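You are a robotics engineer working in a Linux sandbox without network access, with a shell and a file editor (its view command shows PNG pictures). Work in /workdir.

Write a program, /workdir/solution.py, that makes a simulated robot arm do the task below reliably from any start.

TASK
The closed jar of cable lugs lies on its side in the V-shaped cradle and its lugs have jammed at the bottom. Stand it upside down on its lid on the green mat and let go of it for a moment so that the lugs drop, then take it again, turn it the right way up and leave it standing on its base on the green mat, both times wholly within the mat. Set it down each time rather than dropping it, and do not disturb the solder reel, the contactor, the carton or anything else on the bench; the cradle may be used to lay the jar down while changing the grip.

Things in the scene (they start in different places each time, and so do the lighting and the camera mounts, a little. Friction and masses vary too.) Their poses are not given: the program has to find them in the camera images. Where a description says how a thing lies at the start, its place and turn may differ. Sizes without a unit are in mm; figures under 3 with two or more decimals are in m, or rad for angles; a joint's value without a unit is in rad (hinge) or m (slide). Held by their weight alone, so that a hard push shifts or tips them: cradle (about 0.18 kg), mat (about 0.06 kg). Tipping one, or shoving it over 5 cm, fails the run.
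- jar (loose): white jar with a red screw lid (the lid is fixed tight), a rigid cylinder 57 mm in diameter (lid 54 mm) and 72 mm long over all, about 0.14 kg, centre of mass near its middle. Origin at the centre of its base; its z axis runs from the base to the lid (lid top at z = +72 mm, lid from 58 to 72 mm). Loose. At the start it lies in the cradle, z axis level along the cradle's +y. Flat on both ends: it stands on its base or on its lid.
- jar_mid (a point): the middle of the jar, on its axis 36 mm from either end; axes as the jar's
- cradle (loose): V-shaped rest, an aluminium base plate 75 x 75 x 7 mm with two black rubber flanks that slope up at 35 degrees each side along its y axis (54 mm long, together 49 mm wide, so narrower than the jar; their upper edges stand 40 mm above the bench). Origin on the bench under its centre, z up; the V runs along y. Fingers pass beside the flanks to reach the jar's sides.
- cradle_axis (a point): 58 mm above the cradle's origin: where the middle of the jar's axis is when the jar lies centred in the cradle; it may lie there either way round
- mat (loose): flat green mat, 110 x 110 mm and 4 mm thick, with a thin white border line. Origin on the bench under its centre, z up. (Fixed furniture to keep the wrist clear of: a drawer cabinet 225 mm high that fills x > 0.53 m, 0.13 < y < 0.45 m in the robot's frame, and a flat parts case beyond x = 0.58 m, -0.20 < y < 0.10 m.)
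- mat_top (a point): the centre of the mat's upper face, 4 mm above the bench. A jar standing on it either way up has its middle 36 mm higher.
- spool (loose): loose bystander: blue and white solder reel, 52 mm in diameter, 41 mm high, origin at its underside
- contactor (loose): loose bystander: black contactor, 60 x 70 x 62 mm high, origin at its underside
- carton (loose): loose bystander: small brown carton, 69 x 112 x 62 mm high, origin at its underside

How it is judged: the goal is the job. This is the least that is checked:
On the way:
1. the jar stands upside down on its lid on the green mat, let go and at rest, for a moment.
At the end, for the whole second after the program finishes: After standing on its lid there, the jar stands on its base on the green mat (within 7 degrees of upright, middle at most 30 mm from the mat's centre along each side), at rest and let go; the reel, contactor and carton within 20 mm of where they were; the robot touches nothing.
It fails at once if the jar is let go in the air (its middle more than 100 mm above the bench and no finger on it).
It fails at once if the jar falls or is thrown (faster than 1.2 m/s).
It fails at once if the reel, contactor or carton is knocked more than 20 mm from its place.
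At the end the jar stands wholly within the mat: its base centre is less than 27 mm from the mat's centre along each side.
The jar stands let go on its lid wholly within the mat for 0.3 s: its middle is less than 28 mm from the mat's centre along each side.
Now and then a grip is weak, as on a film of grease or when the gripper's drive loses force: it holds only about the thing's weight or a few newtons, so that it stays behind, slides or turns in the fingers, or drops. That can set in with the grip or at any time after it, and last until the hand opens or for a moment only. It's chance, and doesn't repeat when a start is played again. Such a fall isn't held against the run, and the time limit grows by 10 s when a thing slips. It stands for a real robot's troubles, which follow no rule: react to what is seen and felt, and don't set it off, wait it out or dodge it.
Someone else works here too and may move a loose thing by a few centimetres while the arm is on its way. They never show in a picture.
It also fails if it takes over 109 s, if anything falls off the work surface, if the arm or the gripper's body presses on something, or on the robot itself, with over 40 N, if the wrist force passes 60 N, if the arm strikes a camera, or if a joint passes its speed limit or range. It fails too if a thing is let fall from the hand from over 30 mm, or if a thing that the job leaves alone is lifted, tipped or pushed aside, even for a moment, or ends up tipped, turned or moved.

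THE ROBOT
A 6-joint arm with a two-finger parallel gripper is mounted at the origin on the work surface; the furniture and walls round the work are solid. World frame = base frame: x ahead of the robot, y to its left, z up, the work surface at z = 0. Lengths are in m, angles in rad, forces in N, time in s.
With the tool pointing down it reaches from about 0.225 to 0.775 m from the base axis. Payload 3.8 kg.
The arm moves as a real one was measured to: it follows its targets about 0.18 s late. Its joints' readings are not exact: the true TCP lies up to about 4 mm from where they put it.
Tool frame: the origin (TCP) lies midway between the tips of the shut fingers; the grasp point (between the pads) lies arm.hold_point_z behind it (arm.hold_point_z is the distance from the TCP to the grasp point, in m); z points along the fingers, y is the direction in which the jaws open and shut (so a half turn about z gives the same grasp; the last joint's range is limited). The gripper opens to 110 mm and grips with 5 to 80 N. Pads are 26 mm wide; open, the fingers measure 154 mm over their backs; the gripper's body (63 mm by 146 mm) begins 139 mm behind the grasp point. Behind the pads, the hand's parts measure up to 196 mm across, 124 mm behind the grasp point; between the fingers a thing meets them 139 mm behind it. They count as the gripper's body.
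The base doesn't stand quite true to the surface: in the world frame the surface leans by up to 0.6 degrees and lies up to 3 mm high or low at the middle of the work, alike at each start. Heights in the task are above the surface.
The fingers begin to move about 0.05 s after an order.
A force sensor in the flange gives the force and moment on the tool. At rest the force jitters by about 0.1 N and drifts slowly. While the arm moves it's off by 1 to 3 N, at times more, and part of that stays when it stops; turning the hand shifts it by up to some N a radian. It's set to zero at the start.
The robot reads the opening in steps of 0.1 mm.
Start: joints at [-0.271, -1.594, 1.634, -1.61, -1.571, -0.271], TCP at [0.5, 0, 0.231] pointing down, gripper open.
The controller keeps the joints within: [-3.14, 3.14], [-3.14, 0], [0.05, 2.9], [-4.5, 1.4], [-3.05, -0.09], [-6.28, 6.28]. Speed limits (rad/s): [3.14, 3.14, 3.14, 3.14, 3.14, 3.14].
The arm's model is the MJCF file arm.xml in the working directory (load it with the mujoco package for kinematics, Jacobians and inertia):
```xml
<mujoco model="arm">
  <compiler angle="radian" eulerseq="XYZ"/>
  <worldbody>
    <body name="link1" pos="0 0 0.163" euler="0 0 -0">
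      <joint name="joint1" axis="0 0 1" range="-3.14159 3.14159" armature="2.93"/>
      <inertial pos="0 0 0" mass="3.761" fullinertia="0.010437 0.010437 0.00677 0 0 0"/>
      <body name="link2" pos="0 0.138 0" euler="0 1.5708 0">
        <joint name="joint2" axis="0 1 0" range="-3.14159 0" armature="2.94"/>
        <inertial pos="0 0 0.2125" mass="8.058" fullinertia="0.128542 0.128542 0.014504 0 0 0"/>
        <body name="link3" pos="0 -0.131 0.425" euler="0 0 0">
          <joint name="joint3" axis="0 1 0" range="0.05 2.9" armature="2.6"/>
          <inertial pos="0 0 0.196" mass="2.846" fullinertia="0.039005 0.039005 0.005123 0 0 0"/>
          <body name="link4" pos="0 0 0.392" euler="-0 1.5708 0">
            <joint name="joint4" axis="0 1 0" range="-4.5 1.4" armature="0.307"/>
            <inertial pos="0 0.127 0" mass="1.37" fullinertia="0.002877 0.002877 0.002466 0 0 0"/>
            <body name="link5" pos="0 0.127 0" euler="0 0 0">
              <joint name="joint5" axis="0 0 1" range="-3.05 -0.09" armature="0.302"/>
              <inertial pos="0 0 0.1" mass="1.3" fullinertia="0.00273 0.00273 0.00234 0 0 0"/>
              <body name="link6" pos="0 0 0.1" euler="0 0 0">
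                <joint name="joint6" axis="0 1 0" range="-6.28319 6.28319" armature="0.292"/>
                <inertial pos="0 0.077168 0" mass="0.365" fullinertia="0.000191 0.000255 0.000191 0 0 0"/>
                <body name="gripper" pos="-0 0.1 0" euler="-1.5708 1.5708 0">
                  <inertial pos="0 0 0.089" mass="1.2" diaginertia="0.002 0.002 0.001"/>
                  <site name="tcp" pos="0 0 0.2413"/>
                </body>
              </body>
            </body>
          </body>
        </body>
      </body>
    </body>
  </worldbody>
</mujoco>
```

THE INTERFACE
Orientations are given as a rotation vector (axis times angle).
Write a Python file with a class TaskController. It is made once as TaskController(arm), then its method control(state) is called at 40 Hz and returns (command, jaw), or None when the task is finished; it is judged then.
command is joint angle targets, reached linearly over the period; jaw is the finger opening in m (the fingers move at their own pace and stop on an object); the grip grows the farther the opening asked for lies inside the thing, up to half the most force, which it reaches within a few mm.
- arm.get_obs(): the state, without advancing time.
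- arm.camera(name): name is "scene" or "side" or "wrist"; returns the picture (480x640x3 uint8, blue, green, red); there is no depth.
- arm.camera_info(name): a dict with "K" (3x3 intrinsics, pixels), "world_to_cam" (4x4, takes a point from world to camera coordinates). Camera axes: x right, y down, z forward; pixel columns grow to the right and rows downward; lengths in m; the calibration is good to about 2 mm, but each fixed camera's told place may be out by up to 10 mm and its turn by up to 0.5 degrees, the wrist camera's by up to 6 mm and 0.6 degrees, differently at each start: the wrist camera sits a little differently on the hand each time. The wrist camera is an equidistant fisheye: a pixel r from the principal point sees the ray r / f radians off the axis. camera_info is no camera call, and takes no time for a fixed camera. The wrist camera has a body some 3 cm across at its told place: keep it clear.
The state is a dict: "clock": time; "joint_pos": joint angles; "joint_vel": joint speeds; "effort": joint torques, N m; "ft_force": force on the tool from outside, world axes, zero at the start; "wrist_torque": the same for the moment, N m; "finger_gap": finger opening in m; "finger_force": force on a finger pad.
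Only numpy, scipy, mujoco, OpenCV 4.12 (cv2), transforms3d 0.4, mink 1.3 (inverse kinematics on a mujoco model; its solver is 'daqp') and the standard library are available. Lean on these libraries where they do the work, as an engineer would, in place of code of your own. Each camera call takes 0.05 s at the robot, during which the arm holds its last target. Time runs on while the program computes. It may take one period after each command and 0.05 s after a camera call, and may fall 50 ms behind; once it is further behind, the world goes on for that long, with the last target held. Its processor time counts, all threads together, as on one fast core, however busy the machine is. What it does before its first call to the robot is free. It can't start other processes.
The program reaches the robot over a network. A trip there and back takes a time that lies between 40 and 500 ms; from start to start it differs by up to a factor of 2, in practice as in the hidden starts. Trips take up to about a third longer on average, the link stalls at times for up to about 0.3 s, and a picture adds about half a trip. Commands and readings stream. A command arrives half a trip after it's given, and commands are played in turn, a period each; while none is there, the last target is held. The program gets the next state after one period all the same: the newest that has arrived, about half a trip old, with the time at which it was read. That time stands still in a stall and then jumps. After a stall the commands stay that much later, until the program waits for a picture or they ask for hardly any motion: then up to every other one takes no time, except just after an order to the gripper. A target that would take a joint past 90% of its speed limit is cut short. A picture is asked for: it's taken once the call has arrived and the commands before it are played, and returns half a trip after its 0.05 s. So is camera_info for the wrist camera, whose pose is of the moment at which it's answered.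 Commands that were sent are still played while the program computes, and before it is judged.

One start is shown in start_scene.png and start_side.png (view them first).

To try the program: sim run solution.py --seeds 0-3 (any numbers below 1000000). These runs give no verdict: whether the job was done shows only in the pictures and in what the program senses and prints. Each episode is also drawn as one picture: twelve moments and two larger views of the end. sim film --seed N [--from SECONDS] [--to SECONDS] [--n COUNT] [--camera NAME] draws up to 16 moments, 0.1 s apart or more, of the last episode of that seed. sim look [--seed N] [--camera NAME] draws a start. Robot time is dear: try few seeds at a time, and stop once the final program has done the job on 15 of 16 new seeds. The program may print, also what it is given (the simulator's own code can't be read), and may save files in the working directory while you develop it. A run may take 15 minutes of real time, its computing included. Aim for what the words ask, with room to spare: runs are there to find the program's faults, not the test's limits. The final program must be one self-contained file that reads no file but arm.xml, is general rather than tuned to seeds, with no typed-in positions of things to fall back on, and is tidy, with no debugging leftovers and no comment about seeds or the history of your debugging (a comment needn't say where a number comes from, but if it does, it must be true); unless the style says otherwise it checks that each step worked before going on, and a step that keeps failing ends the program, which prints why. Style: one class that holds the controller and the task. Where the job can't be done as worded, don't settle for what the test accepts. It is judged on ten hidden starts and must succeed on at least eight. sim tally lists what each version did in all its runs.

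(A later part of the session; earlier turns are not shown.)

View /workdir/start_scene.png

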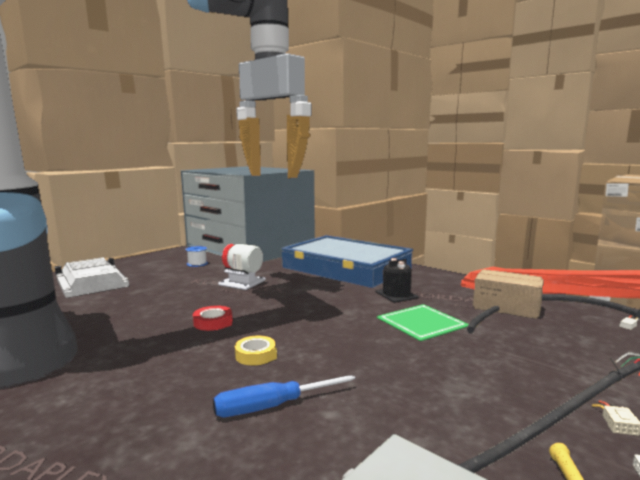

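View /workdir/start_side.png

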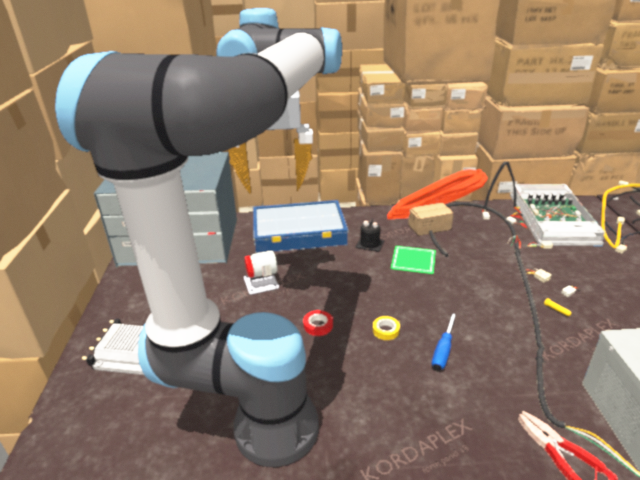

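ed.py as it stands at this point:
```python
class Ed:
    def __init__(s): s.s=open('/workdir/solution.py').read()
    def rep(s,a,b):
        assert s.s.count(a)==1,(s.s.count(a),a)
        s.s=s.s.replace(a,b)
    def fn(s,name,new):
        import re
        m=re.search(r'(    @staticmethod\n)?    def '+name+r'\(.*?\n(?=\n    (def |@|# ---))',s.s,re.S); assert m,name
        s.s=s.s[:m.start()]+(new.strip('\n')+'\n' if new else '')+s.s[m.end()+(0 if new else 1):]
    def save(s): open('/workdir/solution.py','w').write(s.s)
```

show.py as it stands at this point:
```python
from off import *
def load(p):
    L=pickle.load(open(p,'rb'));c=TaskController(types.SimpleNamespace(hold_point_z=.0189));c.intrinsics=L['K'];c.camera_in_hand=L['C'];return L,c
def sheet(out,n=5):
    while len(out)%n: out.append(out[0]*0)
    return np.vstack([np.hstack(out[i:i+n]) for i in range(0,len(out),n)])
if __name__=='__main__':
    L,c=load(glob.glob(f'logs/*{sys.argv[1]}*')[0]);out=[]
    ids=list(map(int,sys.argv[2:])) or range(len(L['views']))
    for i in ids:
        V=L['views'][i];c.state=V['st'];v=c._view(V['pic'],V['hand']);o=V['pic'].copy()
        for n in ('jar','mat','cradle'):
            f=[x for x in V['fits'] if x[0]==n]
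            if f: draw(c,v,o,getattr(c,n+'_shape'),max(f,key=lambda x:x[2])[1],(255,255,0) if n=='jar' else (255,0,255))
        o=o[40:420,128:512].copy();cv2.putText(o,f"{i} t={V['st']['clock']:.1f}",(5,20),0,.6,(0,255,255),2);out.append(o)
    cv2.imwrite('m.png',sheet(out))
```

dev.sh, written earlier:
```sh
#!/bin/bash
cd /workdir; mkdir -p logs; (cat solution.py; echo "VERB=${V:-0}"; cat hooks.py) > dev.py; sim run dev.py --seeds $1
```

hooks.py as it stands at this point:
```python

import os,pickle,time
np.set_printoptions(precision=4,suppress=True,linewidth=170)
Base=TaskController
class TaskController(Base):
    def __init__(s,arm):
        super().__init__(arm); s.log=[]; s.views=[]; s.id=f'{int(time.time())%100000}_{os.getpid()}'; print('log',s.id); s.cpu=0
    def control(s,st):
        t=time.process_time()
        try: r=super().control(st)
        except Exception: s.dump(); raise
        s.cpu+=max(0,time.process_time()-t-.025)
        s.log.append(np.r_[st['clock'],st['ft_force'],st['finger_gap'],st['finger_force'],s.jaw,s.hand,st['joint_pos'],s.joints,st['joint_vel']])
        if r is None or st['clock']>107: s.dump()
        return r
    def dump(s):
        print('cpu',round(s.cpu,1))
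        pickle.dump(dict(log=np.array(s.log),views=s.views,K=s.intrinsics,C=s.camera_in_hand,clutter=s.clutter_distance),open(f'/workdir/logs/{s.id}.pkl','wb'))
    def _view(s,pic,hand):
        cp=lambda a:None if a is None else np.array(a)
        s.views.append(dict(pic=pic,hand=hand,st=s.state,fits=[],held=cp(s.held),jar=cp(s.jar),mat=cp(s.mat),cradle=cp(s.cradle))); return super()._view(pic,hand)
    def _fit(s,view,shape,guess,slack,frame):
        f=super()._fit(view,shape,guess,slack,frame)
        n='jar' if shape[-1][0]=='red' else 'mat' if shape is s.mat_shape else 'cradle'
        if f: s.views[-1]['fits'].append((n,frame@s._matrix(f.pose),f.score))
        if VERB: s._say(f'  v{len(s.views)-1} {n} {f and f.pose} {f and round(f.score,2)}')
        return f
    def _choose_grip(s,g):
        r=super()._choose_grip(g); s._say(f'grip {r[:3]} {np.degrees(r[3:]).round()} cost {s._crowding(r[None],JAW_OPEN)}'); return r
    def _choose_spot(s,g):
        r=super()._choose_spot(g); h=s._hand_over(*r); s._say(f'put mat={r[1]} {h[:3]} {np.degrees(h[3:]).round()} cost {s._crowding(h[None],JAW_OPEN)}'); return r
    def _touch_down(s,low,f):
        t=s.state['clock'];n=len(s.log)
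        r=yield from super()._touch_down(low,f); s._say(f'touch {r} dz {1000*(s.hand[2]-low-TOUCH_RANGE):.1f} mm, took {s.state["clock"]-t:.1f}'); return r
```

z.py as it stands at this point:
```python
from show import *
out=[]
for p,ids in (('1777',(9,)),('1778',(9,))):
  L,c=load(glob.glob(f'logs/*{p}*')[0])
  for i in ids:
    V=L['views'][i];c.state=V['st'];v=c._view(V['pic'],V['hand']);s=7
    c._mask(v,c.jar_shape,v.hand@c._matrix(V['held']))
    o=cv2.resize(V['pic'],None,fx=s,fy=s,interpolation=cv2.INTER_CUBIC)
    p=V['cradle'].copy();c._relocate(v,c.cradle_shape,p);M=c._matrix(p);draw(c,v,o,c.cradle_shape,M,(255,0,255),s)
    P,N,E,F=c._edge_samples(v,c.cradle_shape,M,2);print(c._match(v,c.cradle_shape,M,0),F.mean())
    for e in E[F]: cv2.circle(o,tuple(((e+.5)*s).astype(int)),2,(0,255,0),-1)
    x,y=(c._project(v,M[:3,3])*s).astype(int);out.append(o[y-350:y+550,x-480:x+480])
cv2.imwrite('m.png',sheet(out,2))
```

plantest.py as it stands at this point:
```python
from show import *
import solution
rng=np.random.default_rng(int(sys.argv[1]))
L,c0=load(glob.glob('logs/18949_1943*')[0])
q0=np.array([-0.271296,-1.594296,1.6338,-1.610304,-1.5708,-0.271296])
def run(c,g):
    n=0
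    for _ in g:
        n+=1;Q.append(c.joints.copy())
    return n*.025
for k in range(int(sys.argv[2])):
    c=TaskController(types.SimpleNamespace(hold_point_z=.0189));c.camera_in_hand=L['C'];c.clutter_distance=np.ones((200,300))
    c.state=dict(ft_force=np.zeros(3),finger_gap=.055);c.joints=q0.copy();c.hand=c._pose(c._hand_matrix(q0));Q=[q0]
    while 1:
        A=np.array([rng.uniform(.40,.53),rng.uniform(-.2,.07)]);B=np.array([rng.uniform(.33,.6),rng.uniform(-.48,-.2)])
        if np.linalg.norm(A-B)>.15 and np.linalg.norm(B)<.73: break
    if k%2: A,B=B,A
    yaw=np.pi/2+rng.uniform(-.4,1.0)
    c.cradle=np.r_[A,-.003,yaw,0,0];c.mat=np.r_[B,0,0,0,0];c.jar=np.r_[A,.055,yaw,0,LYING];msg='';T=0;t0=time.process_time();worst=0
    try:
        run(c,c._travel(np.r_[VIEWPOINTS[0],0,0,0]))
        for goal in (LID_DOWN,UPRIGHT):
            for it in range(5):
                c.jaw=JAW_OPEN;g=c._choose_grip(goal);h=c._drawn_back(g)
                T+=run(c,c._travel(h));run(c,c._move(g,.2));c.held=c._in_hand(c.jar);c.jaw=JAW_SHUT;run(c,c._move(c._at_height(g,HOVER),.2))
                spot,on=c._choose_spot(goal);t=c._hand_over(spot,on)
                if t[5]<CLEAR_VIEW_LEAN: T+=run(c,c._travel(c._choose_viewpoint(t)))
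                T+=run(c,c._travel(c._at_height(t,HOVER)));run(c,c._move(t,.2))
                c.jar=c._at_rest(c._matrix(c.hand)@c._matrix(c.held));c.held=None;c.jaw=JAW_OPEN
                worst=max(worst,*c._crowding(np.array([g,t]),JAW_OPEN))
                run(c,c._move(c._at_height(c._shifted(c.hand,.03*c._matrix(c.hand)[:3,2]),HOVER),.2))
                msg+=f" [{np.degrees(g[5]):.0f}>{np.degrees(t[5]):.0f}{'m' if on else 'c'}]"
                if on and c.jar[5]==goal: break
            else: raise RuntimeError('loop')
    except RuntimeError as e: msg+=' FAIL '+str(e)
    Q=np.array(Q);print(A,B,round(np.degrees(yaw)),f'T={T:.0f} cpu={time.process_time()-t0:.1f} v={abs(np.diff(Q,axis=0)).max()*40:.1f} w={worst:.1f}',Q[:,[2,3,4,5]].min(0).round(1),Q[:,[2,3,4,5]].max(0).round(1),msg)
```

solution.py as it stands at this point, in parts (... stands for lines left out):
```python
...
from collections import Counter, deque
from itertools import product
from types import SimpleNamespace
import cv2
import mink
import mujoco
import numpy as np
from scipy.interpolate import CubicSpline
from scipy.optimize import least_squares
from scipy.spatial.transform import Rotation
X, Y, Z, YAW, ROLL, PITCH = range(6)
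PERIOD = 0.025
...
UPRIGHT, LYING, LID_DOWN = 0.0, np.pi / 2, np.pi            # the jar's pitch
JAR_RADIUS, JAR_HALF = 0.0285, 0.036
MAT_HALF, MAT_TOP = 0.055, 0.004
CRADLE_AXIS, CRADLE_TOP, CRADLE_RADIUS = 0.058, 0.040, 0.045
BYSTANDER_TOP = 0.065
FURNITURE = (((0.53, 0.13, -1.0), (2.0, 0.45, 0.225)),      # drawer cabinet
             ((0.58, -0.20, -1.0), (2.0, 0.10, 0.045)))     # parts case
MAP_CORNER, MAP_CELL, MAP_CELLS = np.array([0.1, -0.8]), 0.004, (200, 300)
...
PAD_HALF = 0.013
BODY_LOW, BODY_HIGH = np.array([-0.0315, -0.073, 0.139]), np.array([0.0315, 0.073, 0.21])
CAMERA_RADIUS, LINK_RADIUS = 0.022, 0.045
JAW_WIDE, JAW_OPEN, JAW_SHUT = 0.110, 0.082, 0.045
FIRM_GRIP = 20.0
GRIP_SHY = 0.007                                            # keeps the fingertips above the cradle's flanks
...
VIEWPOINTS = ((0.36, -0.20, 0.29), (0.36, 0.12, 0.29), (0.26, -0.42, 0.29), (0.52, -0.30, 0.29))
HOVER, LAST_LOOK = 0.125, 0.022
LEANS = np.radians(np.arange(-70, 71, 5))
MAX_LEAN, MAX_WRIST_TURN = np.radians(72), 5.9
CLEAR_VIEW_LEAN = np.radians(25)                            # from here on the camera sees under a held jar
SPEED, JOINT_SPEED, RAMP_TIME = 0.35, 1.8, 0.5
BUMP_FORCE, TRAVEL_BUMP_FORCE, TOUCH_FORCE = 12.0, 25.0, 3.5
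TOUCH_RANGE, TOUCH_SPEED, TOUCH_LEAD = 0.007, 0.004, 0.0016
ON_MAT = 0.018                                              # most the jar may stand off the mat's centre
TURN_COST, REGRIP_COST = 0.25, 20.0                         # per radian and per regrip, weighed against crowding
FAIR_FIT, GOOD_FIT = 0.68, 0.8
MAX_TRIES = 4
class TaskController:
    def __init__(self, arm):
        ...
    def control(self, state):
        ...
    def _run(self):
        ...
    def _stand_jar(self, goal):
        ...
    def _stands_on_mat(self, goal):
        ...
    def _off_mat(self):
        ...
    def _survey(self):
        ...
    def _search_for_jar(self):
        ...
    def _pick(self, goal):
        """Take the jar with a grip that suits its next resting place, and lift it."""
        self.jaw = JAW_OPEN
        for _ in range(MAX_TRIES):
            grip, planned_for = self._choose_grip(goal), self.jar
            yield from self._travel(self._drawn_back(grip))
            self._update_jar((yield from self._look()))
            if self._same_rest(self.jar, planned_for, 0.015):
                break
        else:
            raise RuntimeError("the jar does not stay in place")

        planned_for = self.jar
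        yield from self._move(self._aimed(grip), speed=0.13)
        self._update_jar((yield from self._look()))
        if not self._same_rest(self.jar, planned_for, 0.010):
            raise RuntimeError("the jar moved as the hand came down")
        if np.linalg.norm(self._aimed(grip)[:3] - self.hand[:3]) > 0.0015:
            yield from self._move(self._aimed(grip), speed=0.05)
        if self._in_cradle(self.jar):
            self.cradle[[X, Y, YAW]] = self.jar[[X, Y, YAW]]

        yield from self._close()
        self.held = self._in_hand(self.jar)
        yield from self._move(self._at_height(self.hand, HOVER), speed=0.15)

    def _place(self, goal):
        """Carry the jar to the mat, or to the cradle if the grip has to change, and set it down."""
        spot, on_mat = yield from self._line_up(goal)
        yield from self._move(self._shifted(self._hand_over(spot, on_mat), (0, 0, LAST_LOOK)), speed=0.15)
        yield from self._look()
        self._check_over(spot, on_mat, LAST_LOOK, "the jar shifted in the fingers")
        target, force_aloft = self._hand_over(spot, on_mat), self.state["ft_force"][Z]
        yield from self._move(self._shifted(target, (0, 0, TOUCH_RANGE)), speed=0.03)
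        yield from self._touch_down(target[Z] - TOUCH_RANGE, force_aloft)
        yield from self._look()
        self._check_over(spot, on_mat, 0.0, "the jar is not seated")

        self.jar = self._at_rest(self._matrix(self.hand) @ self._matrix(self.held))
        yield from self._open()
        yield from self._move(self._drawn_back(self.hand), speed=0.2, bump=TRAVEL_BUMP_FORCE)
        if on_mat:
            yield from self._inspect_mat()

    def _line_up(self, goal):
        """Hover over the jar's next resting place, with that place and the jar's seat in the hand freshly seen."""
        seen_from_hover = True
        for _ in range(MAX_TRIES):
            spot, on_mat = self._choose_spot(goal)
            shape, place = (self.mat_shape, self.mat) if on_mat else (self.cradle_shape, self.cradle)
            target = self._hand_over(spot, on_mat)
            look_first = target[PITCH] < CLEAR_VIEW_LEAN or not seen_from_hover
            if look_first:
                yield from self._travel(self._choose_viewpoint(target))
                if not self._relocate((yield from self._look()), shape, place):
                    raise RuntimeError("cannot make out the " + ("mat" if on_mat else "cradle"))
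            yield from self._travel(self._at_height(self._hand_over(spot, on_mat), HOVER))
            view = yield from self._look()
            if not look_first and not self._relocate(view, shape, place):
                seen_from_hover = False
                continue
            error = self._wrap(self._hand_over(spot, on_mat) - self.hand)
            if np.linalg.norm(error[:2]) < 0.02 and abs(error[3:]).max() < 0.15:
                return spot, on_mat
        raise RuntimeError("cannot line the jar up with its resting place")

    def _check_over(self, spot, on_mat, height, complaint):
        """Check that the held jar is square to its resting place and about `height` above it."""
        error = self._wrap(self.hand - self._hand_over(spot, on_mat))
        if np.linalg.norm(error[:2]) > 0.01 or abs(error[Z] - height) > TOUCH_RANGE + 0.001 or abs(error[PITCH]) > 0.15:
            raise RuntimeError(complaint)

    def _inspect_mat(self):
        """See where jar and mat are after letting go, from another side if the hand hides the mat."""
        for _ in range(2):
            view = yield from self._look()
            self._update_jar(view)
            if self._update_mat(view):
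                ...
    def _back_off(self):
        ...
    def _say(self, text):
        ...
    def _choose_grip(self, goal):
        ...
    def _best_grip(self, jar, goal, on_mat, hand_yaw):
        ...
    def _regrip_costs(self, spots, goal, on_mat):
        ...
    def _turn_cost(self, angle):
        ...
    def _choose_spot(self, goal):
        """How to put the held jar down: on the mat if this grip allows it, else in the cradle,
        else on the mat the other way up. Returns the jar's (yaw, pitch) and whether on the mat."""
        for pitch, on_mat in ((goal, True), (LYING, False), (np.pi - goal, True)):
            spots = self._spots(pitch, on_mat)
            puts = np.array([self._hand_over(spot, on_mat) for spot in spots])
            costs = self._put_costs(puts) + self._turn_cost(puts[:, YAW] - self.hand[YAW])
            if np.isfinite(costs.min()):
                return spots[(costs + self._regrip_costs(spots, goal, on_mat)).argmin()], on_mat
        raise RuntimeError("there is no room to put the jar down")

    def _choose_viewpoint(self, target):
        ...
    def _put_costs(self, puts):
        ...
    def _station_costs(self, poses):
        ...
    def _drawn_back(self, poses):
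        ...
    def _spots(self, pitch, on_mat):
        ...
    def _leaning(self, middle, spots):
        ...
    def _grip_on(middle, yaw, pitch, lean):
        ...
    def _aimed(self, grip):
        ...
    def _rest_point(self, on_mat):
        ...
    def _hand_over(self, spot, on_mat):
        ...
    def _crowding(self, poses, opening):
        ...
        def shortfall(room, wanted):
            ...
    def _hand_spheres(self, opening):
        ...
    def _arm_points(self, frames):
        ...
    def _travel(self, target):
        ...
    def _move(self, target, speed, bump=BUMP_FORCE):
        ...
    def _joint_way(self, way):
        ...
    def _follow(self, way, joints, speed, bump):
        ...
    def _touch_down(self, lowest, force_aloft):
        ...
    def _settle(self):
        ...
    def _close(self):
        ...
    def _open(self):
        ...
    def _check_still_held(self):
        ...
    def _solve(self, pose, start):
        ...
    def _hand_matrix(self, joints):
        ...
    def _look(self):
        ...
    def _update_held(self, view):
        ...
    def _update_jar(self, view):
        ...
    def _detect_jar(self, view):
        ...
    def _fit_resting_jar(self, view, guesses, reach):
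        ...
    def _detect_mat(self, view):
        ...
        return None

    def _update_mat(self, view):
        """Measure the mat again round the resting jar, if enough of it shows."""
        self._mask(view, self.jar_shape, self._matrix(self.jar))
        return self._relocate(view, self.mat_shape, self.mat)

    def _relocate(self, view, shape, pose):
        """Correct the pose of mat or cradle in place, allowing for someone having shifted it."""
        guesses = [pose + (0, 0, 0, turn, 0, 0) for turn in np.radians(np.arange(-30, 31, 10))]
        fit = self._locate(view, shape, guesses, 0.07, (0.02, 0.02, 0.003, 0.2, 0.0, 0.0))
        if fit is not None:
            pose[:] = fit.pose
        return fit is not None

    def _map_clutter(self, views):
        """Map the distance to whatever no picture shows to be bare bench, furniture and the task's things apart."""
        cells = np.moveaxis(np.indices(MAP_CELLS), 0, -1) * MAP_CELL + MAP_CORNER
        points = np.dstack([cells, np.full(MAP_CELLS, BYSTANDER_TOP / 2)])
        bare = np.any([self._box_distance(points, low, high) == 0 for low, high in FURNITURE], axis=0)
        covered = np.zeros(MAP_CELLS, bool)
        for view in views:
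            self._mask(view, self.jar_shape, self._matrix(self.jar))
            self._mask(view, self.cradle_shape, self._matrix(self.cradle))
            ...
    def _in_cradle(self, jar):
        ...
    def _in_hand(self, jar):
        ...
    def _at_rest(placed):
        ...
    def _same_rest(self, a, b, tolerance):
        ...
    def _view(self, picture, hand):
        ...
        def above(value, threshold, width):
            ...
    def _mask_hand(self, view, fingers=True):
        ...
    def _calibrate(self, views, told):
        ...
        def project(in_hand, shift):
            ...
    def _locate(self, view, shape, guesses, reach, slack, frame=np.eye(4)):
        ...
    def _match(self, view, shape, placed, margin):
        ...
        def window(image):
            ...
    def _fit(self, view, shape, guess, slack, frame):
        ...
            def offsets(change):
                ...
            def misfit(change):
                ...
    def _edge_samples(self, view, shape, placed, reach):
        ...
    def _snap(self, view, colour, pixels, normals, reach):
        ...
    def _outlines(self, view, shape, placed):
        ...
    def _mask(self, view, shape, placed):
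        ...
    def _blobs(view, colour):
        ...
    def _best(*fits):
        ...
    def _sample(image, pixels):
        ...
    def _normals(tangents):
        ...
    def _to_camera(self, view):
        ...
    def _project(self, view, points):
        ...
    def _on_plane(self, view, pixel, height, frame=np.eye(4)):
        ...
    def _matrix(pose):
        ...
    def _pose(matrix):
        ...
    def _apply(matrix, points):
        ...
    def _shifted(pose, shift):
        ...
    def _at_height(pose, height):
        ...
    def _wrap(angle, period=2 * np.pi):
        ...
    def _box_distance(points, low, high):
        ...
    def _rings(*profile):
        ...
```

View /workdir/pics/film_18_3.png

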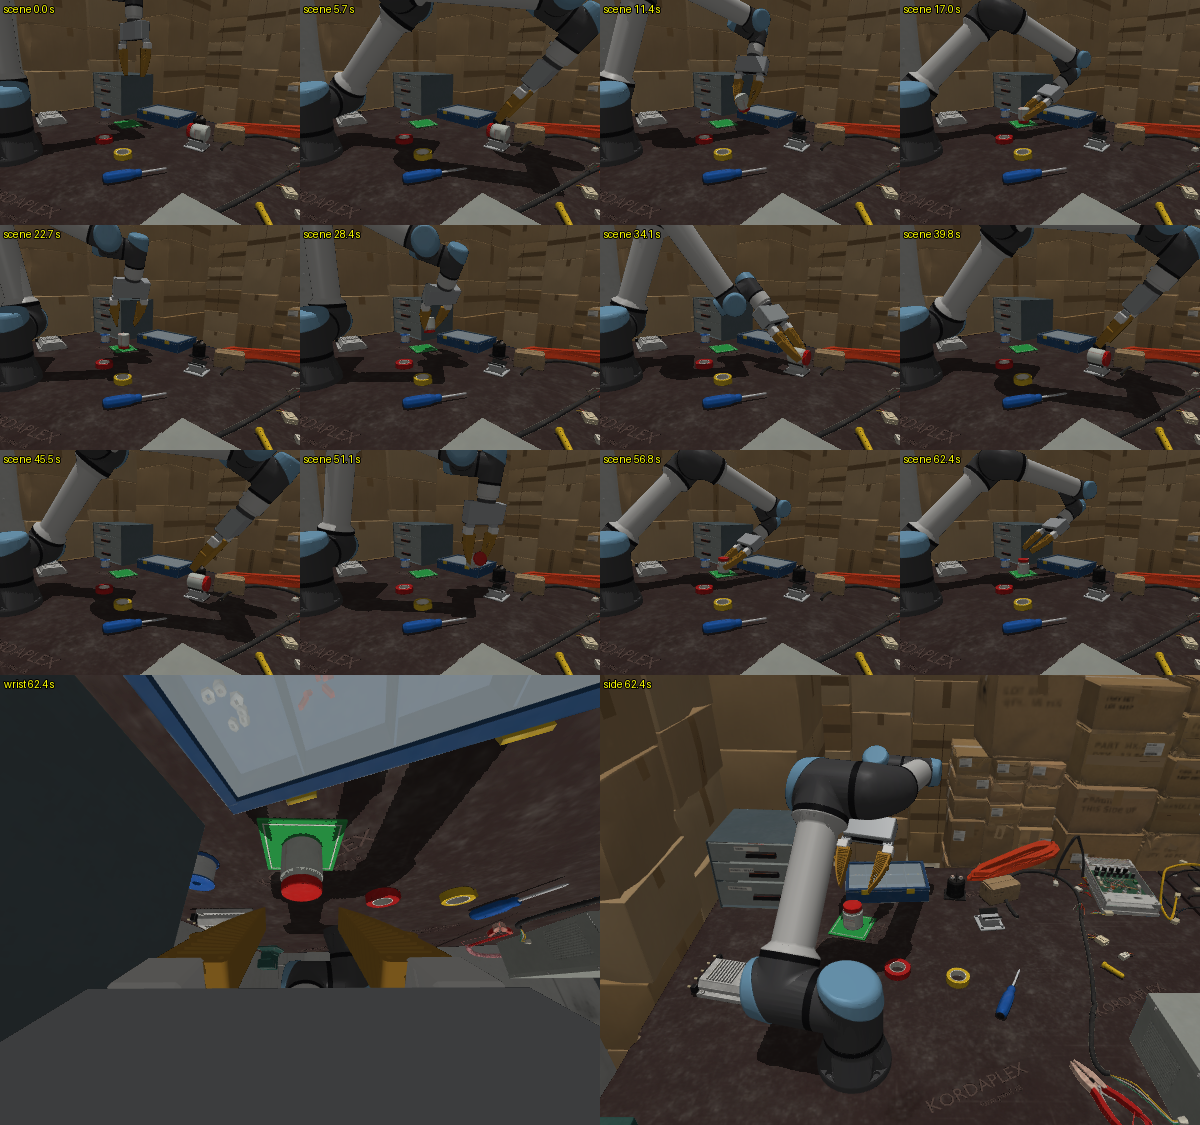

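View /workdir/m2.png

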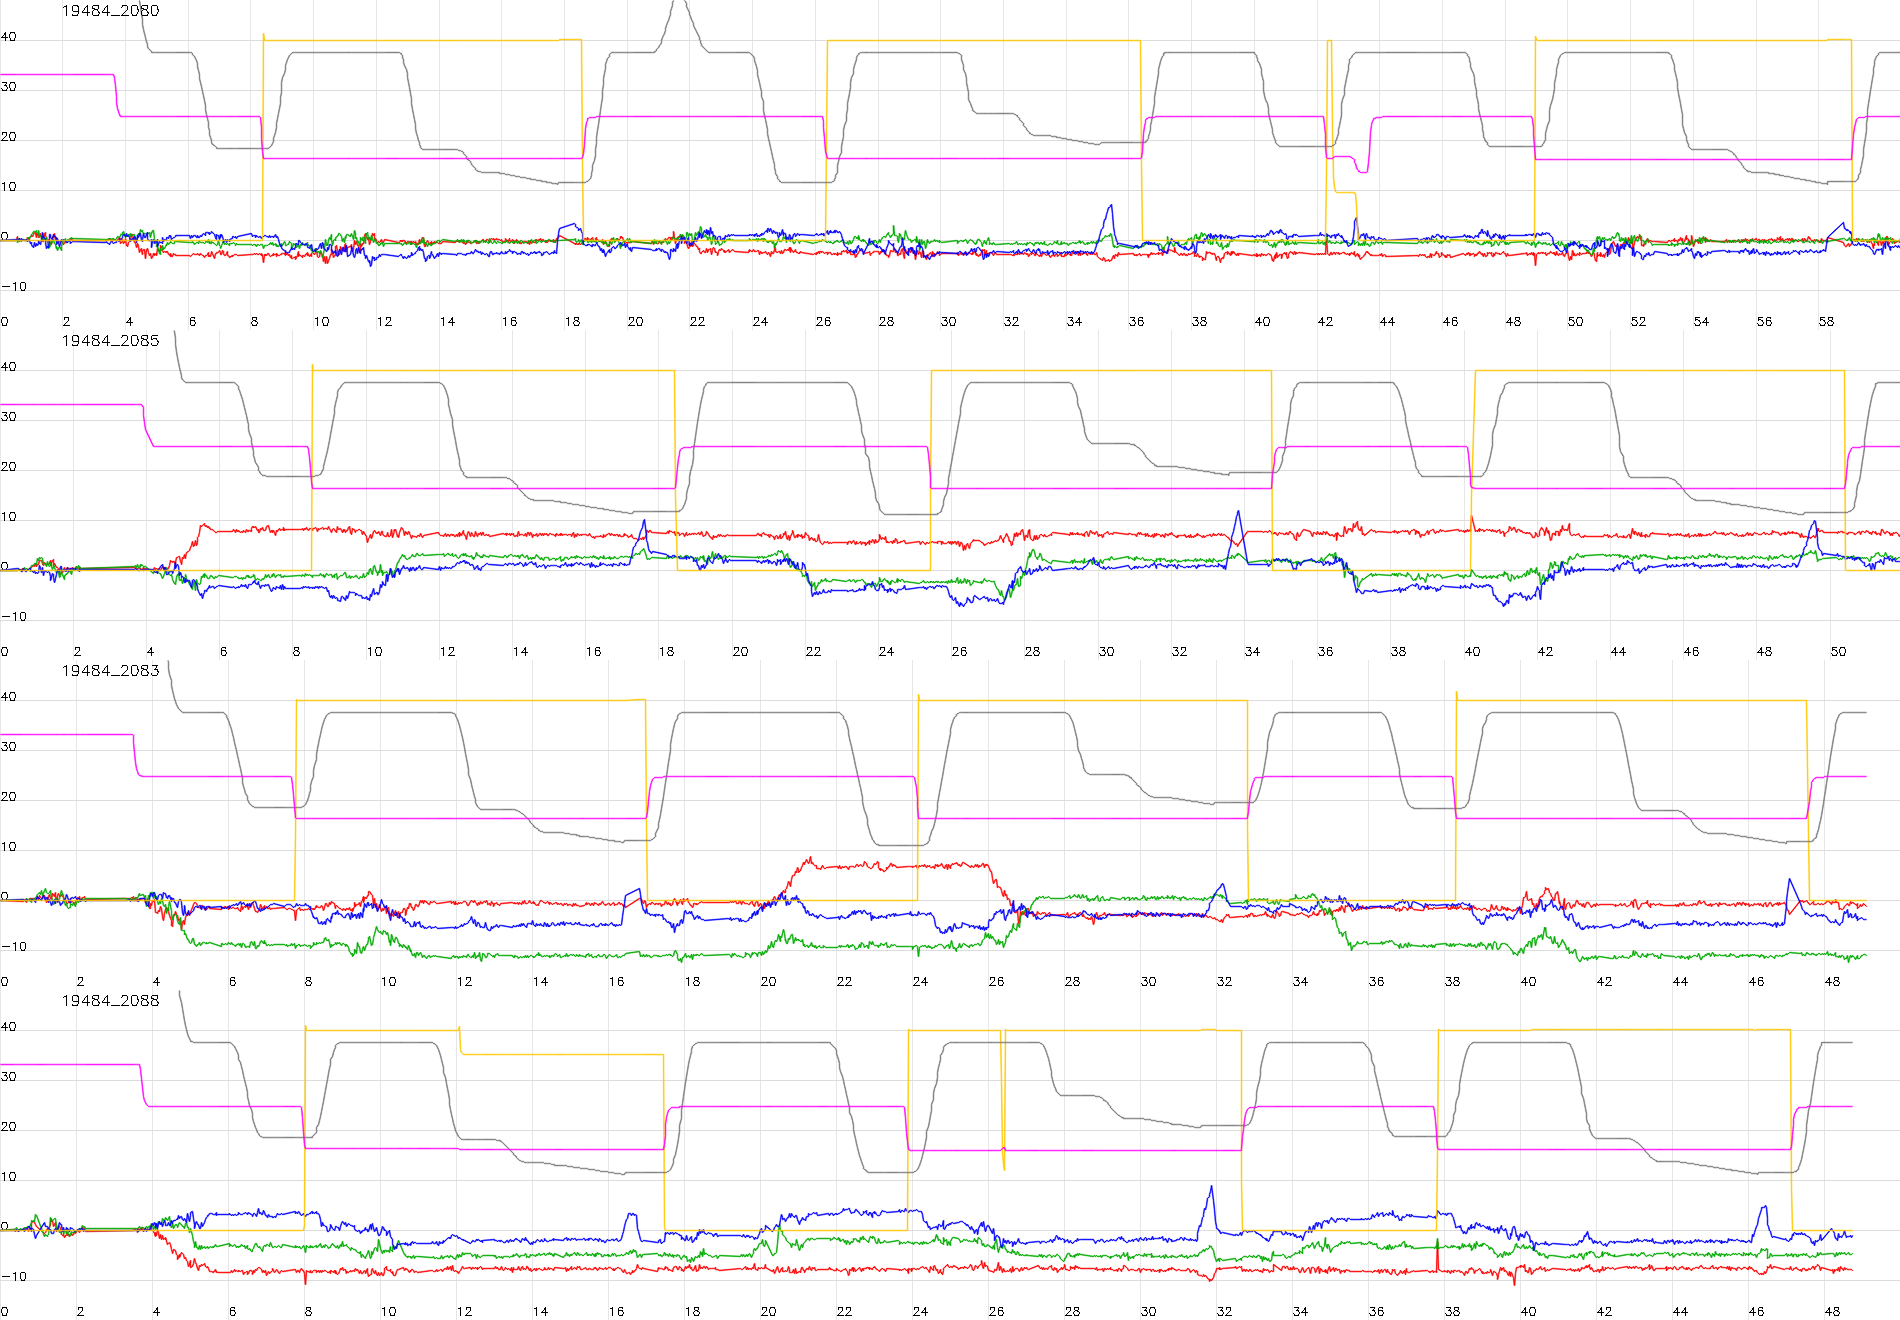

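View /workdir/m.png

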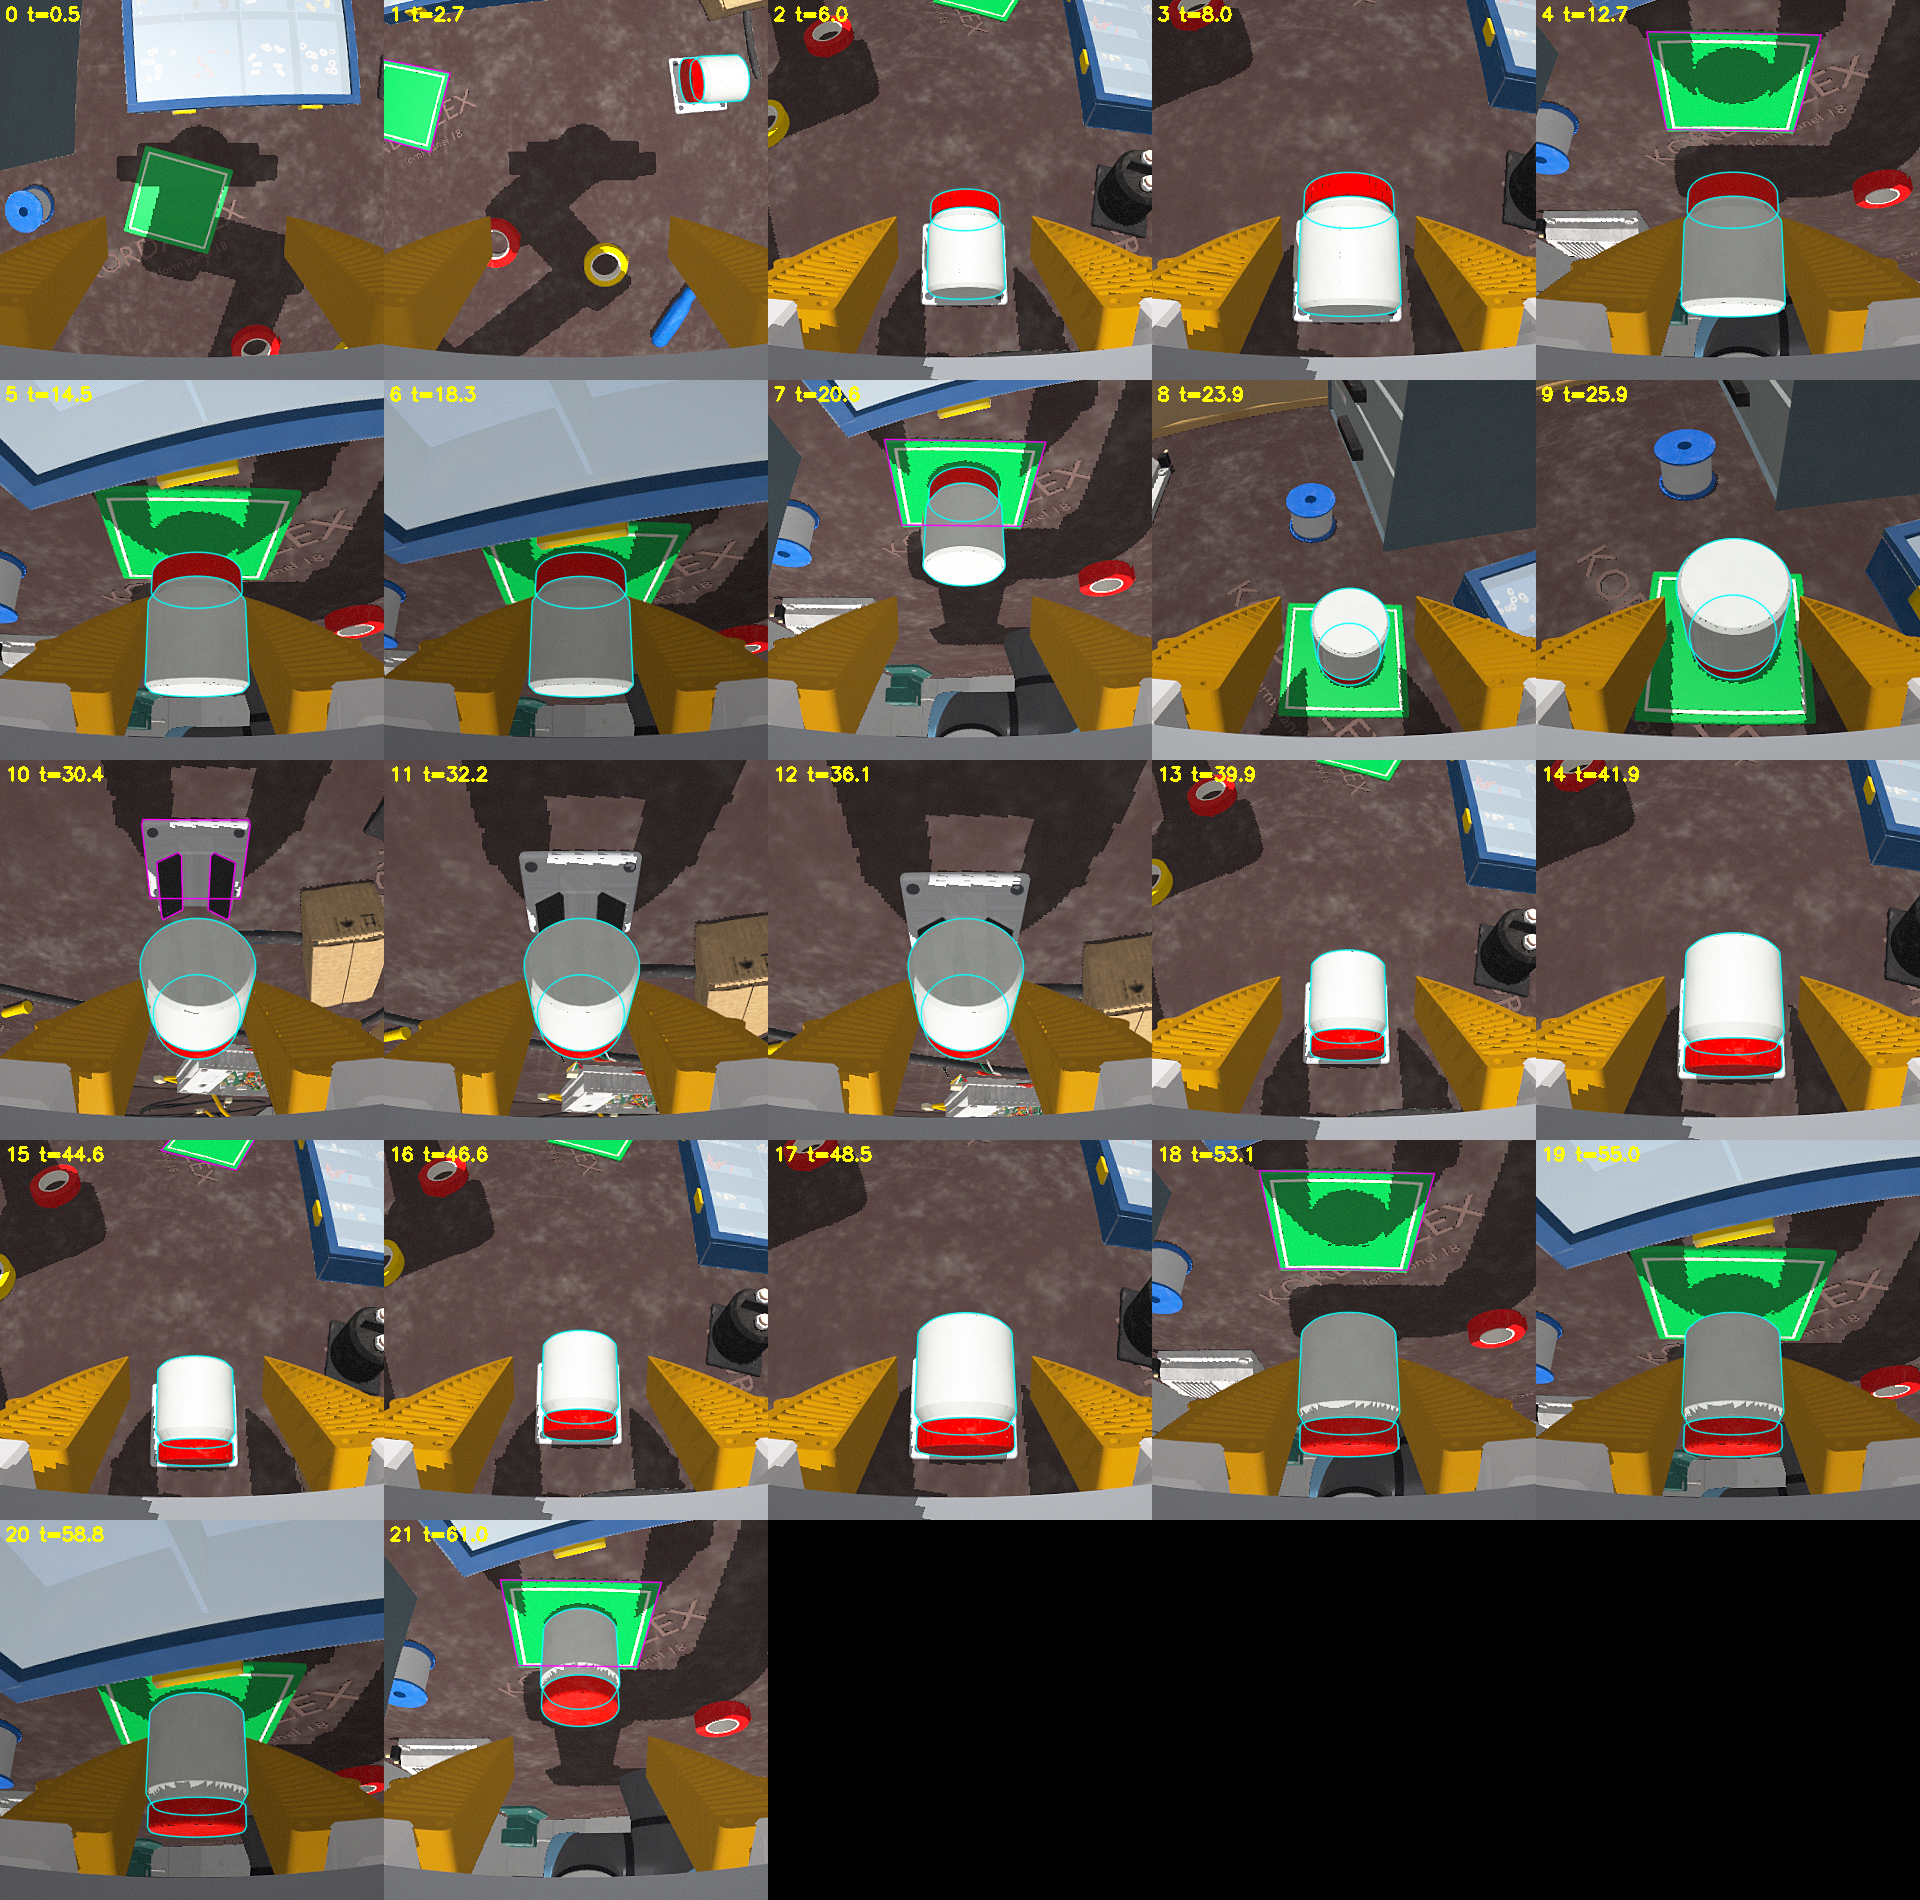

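```bash
cd /workdir; export OMP_NUM_THREADS=1 OPENBLAS_NUM_THREADS=1; python - <<'E'
from ed import Ed
e=Ed()
e.rep('''        yield from self._move(self._at_height(self.hand, HOVER), speed=0.15)
''','''        taken_from = self._shifted(self.hand, self._matrix(self.hand)[:3, :3] @ self.held[:3])
        taken_from[PITCH] += self.held[PITCH]
        yield from self._move(self._at_height(self.hand, HOVER), speed=0.15)
        if self.state["finger_force"] < FIRM_GRIP:
            yield from self._look()
            if self.state["finger_force"] < FIRM_GRIP and self._lined_up(taken_from):
                yield from self._set_down(taken_from)
                raise RuntimeError("the grip went weak")
''')
e.rep('''and lift it."""''','''and lift it; put it back if the grip fades."""''')
e.fn('_place','''
    def _place(self, goal):
        """Carry the jar to the mat, or to the cradle if the grip has to change, and leave it there."""
        seen_from_hover = True
        for _ in range(MAX_TRIES):
            spot, on_mat = self._choose_spot(goal)
            shape, support = (self.mat_shape, self.mat) if on_mat else (self.cradle_shape, self.cradle)
            target = self._hand_for(self._rest(spot, on_mat))
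            look_first = target[PITCH] < CLEAR_VIEW_LEAN or not seen_from_hover
            if look_first:
                yield from self._travel(self._choose_viewpoint(target))
                if not self._relocate((yield from self._look()), shape, support):
                    raise RuntimeError("cannot make out the " + ("mat" if on_mat else "cradle"))
            yield from self._travel(self._at_height(self._hand_for(self._rest(spot, on_mat)), HOVER))
            view = yield from self._look()
            if not look_first and not self._relocate(view, shape, support):
                seen_from_hover = False
            elif self._lined_up(self._rest(spot, on_mat)):
                break
        else:
            raise RuntimeError("cannot line the jar up with its resting place")
        yield from self._set_down(self._rest(spot, on_mat))
        if on_mat:
            yield from self._inspect_mat()

    def _set_down(self, rest):
        """Lower the jar to the pose `rest`, let go once it is felt and seen to be down, and draw back."""
        yield from self._move(self._shifted(self._hand_for(rest), (0, 0, LAST_LOOK)), speed=0.15)
        yield from self._look()
        if not self._lined_up(rest, LAST_LOOK):
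            raise RuntimeError("the jar shifted in the fingers")
        target, force_aloft = self._hand_for(rest), self.state["ft_force"][Z]
        yield from self._move(self._shifted(target, (0, 0, TOUCH_RANGE)), speed=0.03)
        yield from self._touch_down(target[Z] - TOUCH_RANGE, force_aloft)
        yield from self._look()
        if not self._lined_up(rest, 0.0):
            raise RuntimeError("the jar is not seated")
        self.jar = self._at_rest(self._matrix(self.hand) @ self._matrix(self.held))
        yield from self._open()
        yield from self._move(self._drawn_back(self.hand), speed=0.2, bump=TRAVEL_BUMP_FORCE)

    def _lined_up(self, rest, height=None):
        """Whether the held jar is over the pose `rest` and square to it, and about `height` above it if given."""
        error = self._wrap(self.hand - self._hand_for(rest))
        level = height is None or abs(error[Z] - height) < TOUCH_RANGE - 0.001
        return level and np.linalg.norm(error[:2]) < 0.012 and abs(error[3:]).max() < 0.15
''')
e.fn('_line_up','');e.fn('_check_over','')
e.fn('_hand_over','''
    def _rest(self, spot, on_mat):
        """The jar's pose at a spot on the mat or in the cradle, as they were last seen."""
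        yaw, pitch = spot
        if not on_mat:
            yaw += self._wrap(self.cradle[YAW] - yaw, np.pi)
        return np.r_[self._rest_point(on_mat), yaw, 0.0, pitch]

    def _hand_for(self, rest):
        """The hand pose that brings the held jar to the pose `rest`."""
        pose = np.r_[rest[:PITCH], self._wrap(rest[PITCH] - self.held[PITCH])]
        return self._shifted(pose, -self._matrix(pose)[:3, :3] @ self.held[:3])
''')
e.rep("self._hand_over(spot, on_mat) for spot","self._hand_for(self._rest(spot, on_mat)) for spot")
e.fn('_relocate','''
    def _relocate(self, view, shape, pose):
        """Correct the pose of mat or cradle in place, allowing for someone having shifted or turned it."""
        for turns in (np.arange(-10, 11, 10), np.arange(-90, 90, 10)):
            guesses = [pose + (0, 0, 0, turn, 0, 0) for turn in np.radians(turns)]
            fit = self._locate(view, shape, guesses, 0.07, (0.02, 0.02, 0.003, 0.2, 0.0, 0.0))
            if fit is not None and fit.score > GOOD_FIT:
                break
        if fit is not None:
            pose[:] = fit.pose
        return fit is not None
''')
e.save()
E
sed -i 's/s._hand_over(\*r)/s._hand_for(s._rest(*r))/; s/touch {r} dz/touch dz/' hooks.py; sed -i 's/c._hand_over(spot,on)/c._hand_for(c._rest(spot,on))/' plantest.py
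cat > z.py <<'E'
from show import *
rng=np.random.default_rng(0);bad=0;n=0
for p in ('19484_2080','19484_2085','19484_2083','19484_2088','18949_1940'):
  L,c=load(glob.glob(f'logs/*{p}*')[0])
  for i,V in enumerate(L['views']):
    if V['held'] is None: continue
    c.state=V['st'];c.held=V['held'];v=c._view(V['pic'],V['hand']);c._update_held(v);true=c.held.copy()
    c.held=true+rng.uniform(-1,1,6)*(.015,0,.02,0,0,1.)*rng.choice([.2,1]);t=time.process_time()
    try: c._update_held(v);e=c._wrap(c.held-true)
    except RuntimeError: e=np.ones(6)
    n+=1
    if abs(e[:3]).max()>.002 or abs(e[5])>.05: print(p,i,true,e,round(time.process_time()-t,1))
print(n)
E
python z.py; for s in 28 33 38 35; do ./dev.sh $s; done
```

```text
19484_2085 12 [ 0.0053  0.0001 -0.0053  0.      0.     -2.2614] [ 0.0053 -0.0001 -0.0106  0.      0.     -0.4214] 1.1
19484_2083 10 [ 0.0059 -0.0002 -0.0035  0.      0.     -2.3726] [1. 1. 1. 1. 1. 1.] 1.3
19484_2083 11 [ 0.0061 -0.0002 -0.0031  0.      0.     -2.3729] [ 0.0059 -0.0004 -0.0107  0.      0.     -0.4047] 1.2
19484_2083 12 [ 0.006  -0.0002 -0.0033  0.      0.     -2.3733] [ 0.0045 -0.0002 -0.0081  0.      0.     -0.3338] 1.2
44
seed 28: ran (61.96 s, 3.97 s of it while the program computed)
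  peaks (forces smoothed over 0.04 s; joint_speed as a share of its limit): {'wrist_N': 7.77, 'joint_speed': 0.57}
  printed:
    log 19793_2224
      2.5 s: grip [0.4331 0.0642 0.0636] [121.   0. -45.] cost [0.3084]
      9.3 s: put mat=True [ 0.5102 -0.4403  0.0384] [120.   0.  45.] cost [0.3084]
     17.3 s: touch dz 0.8 mm, took 2.3
     20.2 s: the jar stands on its lid, 1 mm off the mat's centre
     20.2 s: grip [ 0.5095 -0.4452  0.0391] [ 60.   0. -50.] cost [0.3808]
     26.6 s: put mat=False [0.4263 0.0664 0.0644] [122.   0.  40.] cost [0.3945]
     33.9 s: touch dz 3.6 mm, took 1.7
     35.9 s: grip [0.4271 0.0667 0.0659] [122.   0. -45.] cost [0.3084]
     42.3 s: the jar slipped out of the fingers; trying again
     43.5 s: grip [0.4261 0.0663 0.0649] [481.   0. -45.] cost [0.3084]
     49.4 s: put mat=True [ 0.5095 -0.4344  0.0381] [120.   0.  45.] cost [0.3084]
     57.6 s: touch dz 0.6 mm, took 2.4
     60.5 s: the jar stands on its base, 1 mm off the mat's centre
    cpu 18.6
seed 28 drawn, picture: /workdir/pics/film_19_28.png
1 run
seed 33: ran (59.34 s, 4.32 s of it while the program computed)
  peaks (forces smoothed over 0.04 s; joint_speed as a share of its limit): {'wrist_N': 13.56, 'joint_speed': 0.57}; upsets: ['mat was moved 18 mm at 10.7 s']
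  printed:
    log 20014_2256
      2.4 s: grip [ 0.56   -0.2681  0.0631] [101.   0. -45.] cost [0.3084]
      9.3 s: put mat=True [0.5294 0.0281 0.0392] [ 0.  0. 45.] cost [1.2667]
     12.2 s: put mat=True [0.5301 0.0284 0.0398] [ 0.  0. 45.] cost [1.309]
     21.6 s: touch dz 0.7 mm, took 2.3
     22.0 s: cannot make out the jar in the hand; trying again
     23.2 s: put mat=True [0.5426 0.0334 0.0383] [ 0.  0. 46.] cost [2.6181]
     24.0 s: put mat=True [0.5425 0.0334 0.0382] [ 0.  0. 46.] cost [2.646]
     33.7 s: touch dz 1.2 mm, took 2.2
     34.1 s: cannot make out the jar in the hand; trying again
     35.3 s: put mat=True [0.5425 0.0336 0.0378] [ 0.  0. 46.] cost [2.713]
     36.2 s: put mat=True [0.5424 0.0336 0.0377] [ 0.  0. 46.] cost [2.7283]
     45.6 s: touch dz 1.1 mm, took 2.0
     46.0 s: cannot make out the jar in the hand; trying again
     47.4 s: put mat=True [0.5425 0.0336 0.0377] [ 0.  0. 46.] cost [2.7471]
     48.2 s: put mat=True [0.5424 0.0336 0.0376] [ 0.  0. 46.] cost [2.7354]
     57.4 s: touch dz 1.0 mm, took 2.1
     57.7 s: giving up: cannot make out the jar in the hand
    cpu 15.9
seed 33 drawn, picture: /workdir/pics/film_20_33.png
1 run
seed 38: ran (10.76 s, 0.92 s of it while the program computed)
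  peaks (forces smoothed over 0.04 s; joint_speed as a share of its limit): {'wrist_N': 12.21, 'joint_speed': 0.56}; upsets: ['mat was moved 34 mm at 3.8 s']
  printed:
    log 20241_2280
      2.2 s: grip [0.4885 0.0126 0.0635] [144.   0. -65.] cost [0.6987]
      8.7 s: the hand bumped into something; trying again
      8.7 s: giving up: the jar slipped out of the fingers
    cpu 3.9
seed 38 drawn, picture: /workdir/pics/film_21_38.png
1 run
seed 35: ran (51.74 s, 1.67 s of it while the program computed)
  peaks (forces smoothed over 0.04 s; joint_speed as a share of its limit): {'wrist_N': 14.94, 'joint_speed': 0.57}; upsets: ['mat was moved 22 mm at 0.9 s']
  printed:
    log 20298_2312
      2.2 s: grip [ 0.4868 -0.4525  0.0618] [139.   0. -25.] cost [0.1775]
      9.1 s: put mat=True [ 0.4236 -0.183   0.0374] [240.   0.  65.] cost [0.7534]
     17.1 s: touch dz -1.1 mm, took 2.7
     19.4 s: the jar stands on its lid, 1 mm off the mat's centre
     19.4 s: grip [ 0.4307 -0.1849  0.0385] [150.   0. -45.] cost [0.3084]
     25.9 s: put mat=False [ 0.4878 -0.4523  0.0653] [140.   0.  45.] cost [0.3084]
     32.7 s: touch dz 2.6 mm, took 1.8
     34.4 s: grip [ 0.4916 -0.4557  0.0651] [140.   0. -25.] cost [0.2571]
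     40.0 s: put mat=True [ 0.4206 -0.1879  0.0411] [240.   0.  65.] cost [0.6588]
     48.2 s: touch dz -1.8 mm, took 2.7
     50.3 s: the jar stands on its base, 1 mm off the mat's centre
    cpu 7.2
seed 35 drawn, picture: /workdir/pics/film_22_35.png
1 run
```

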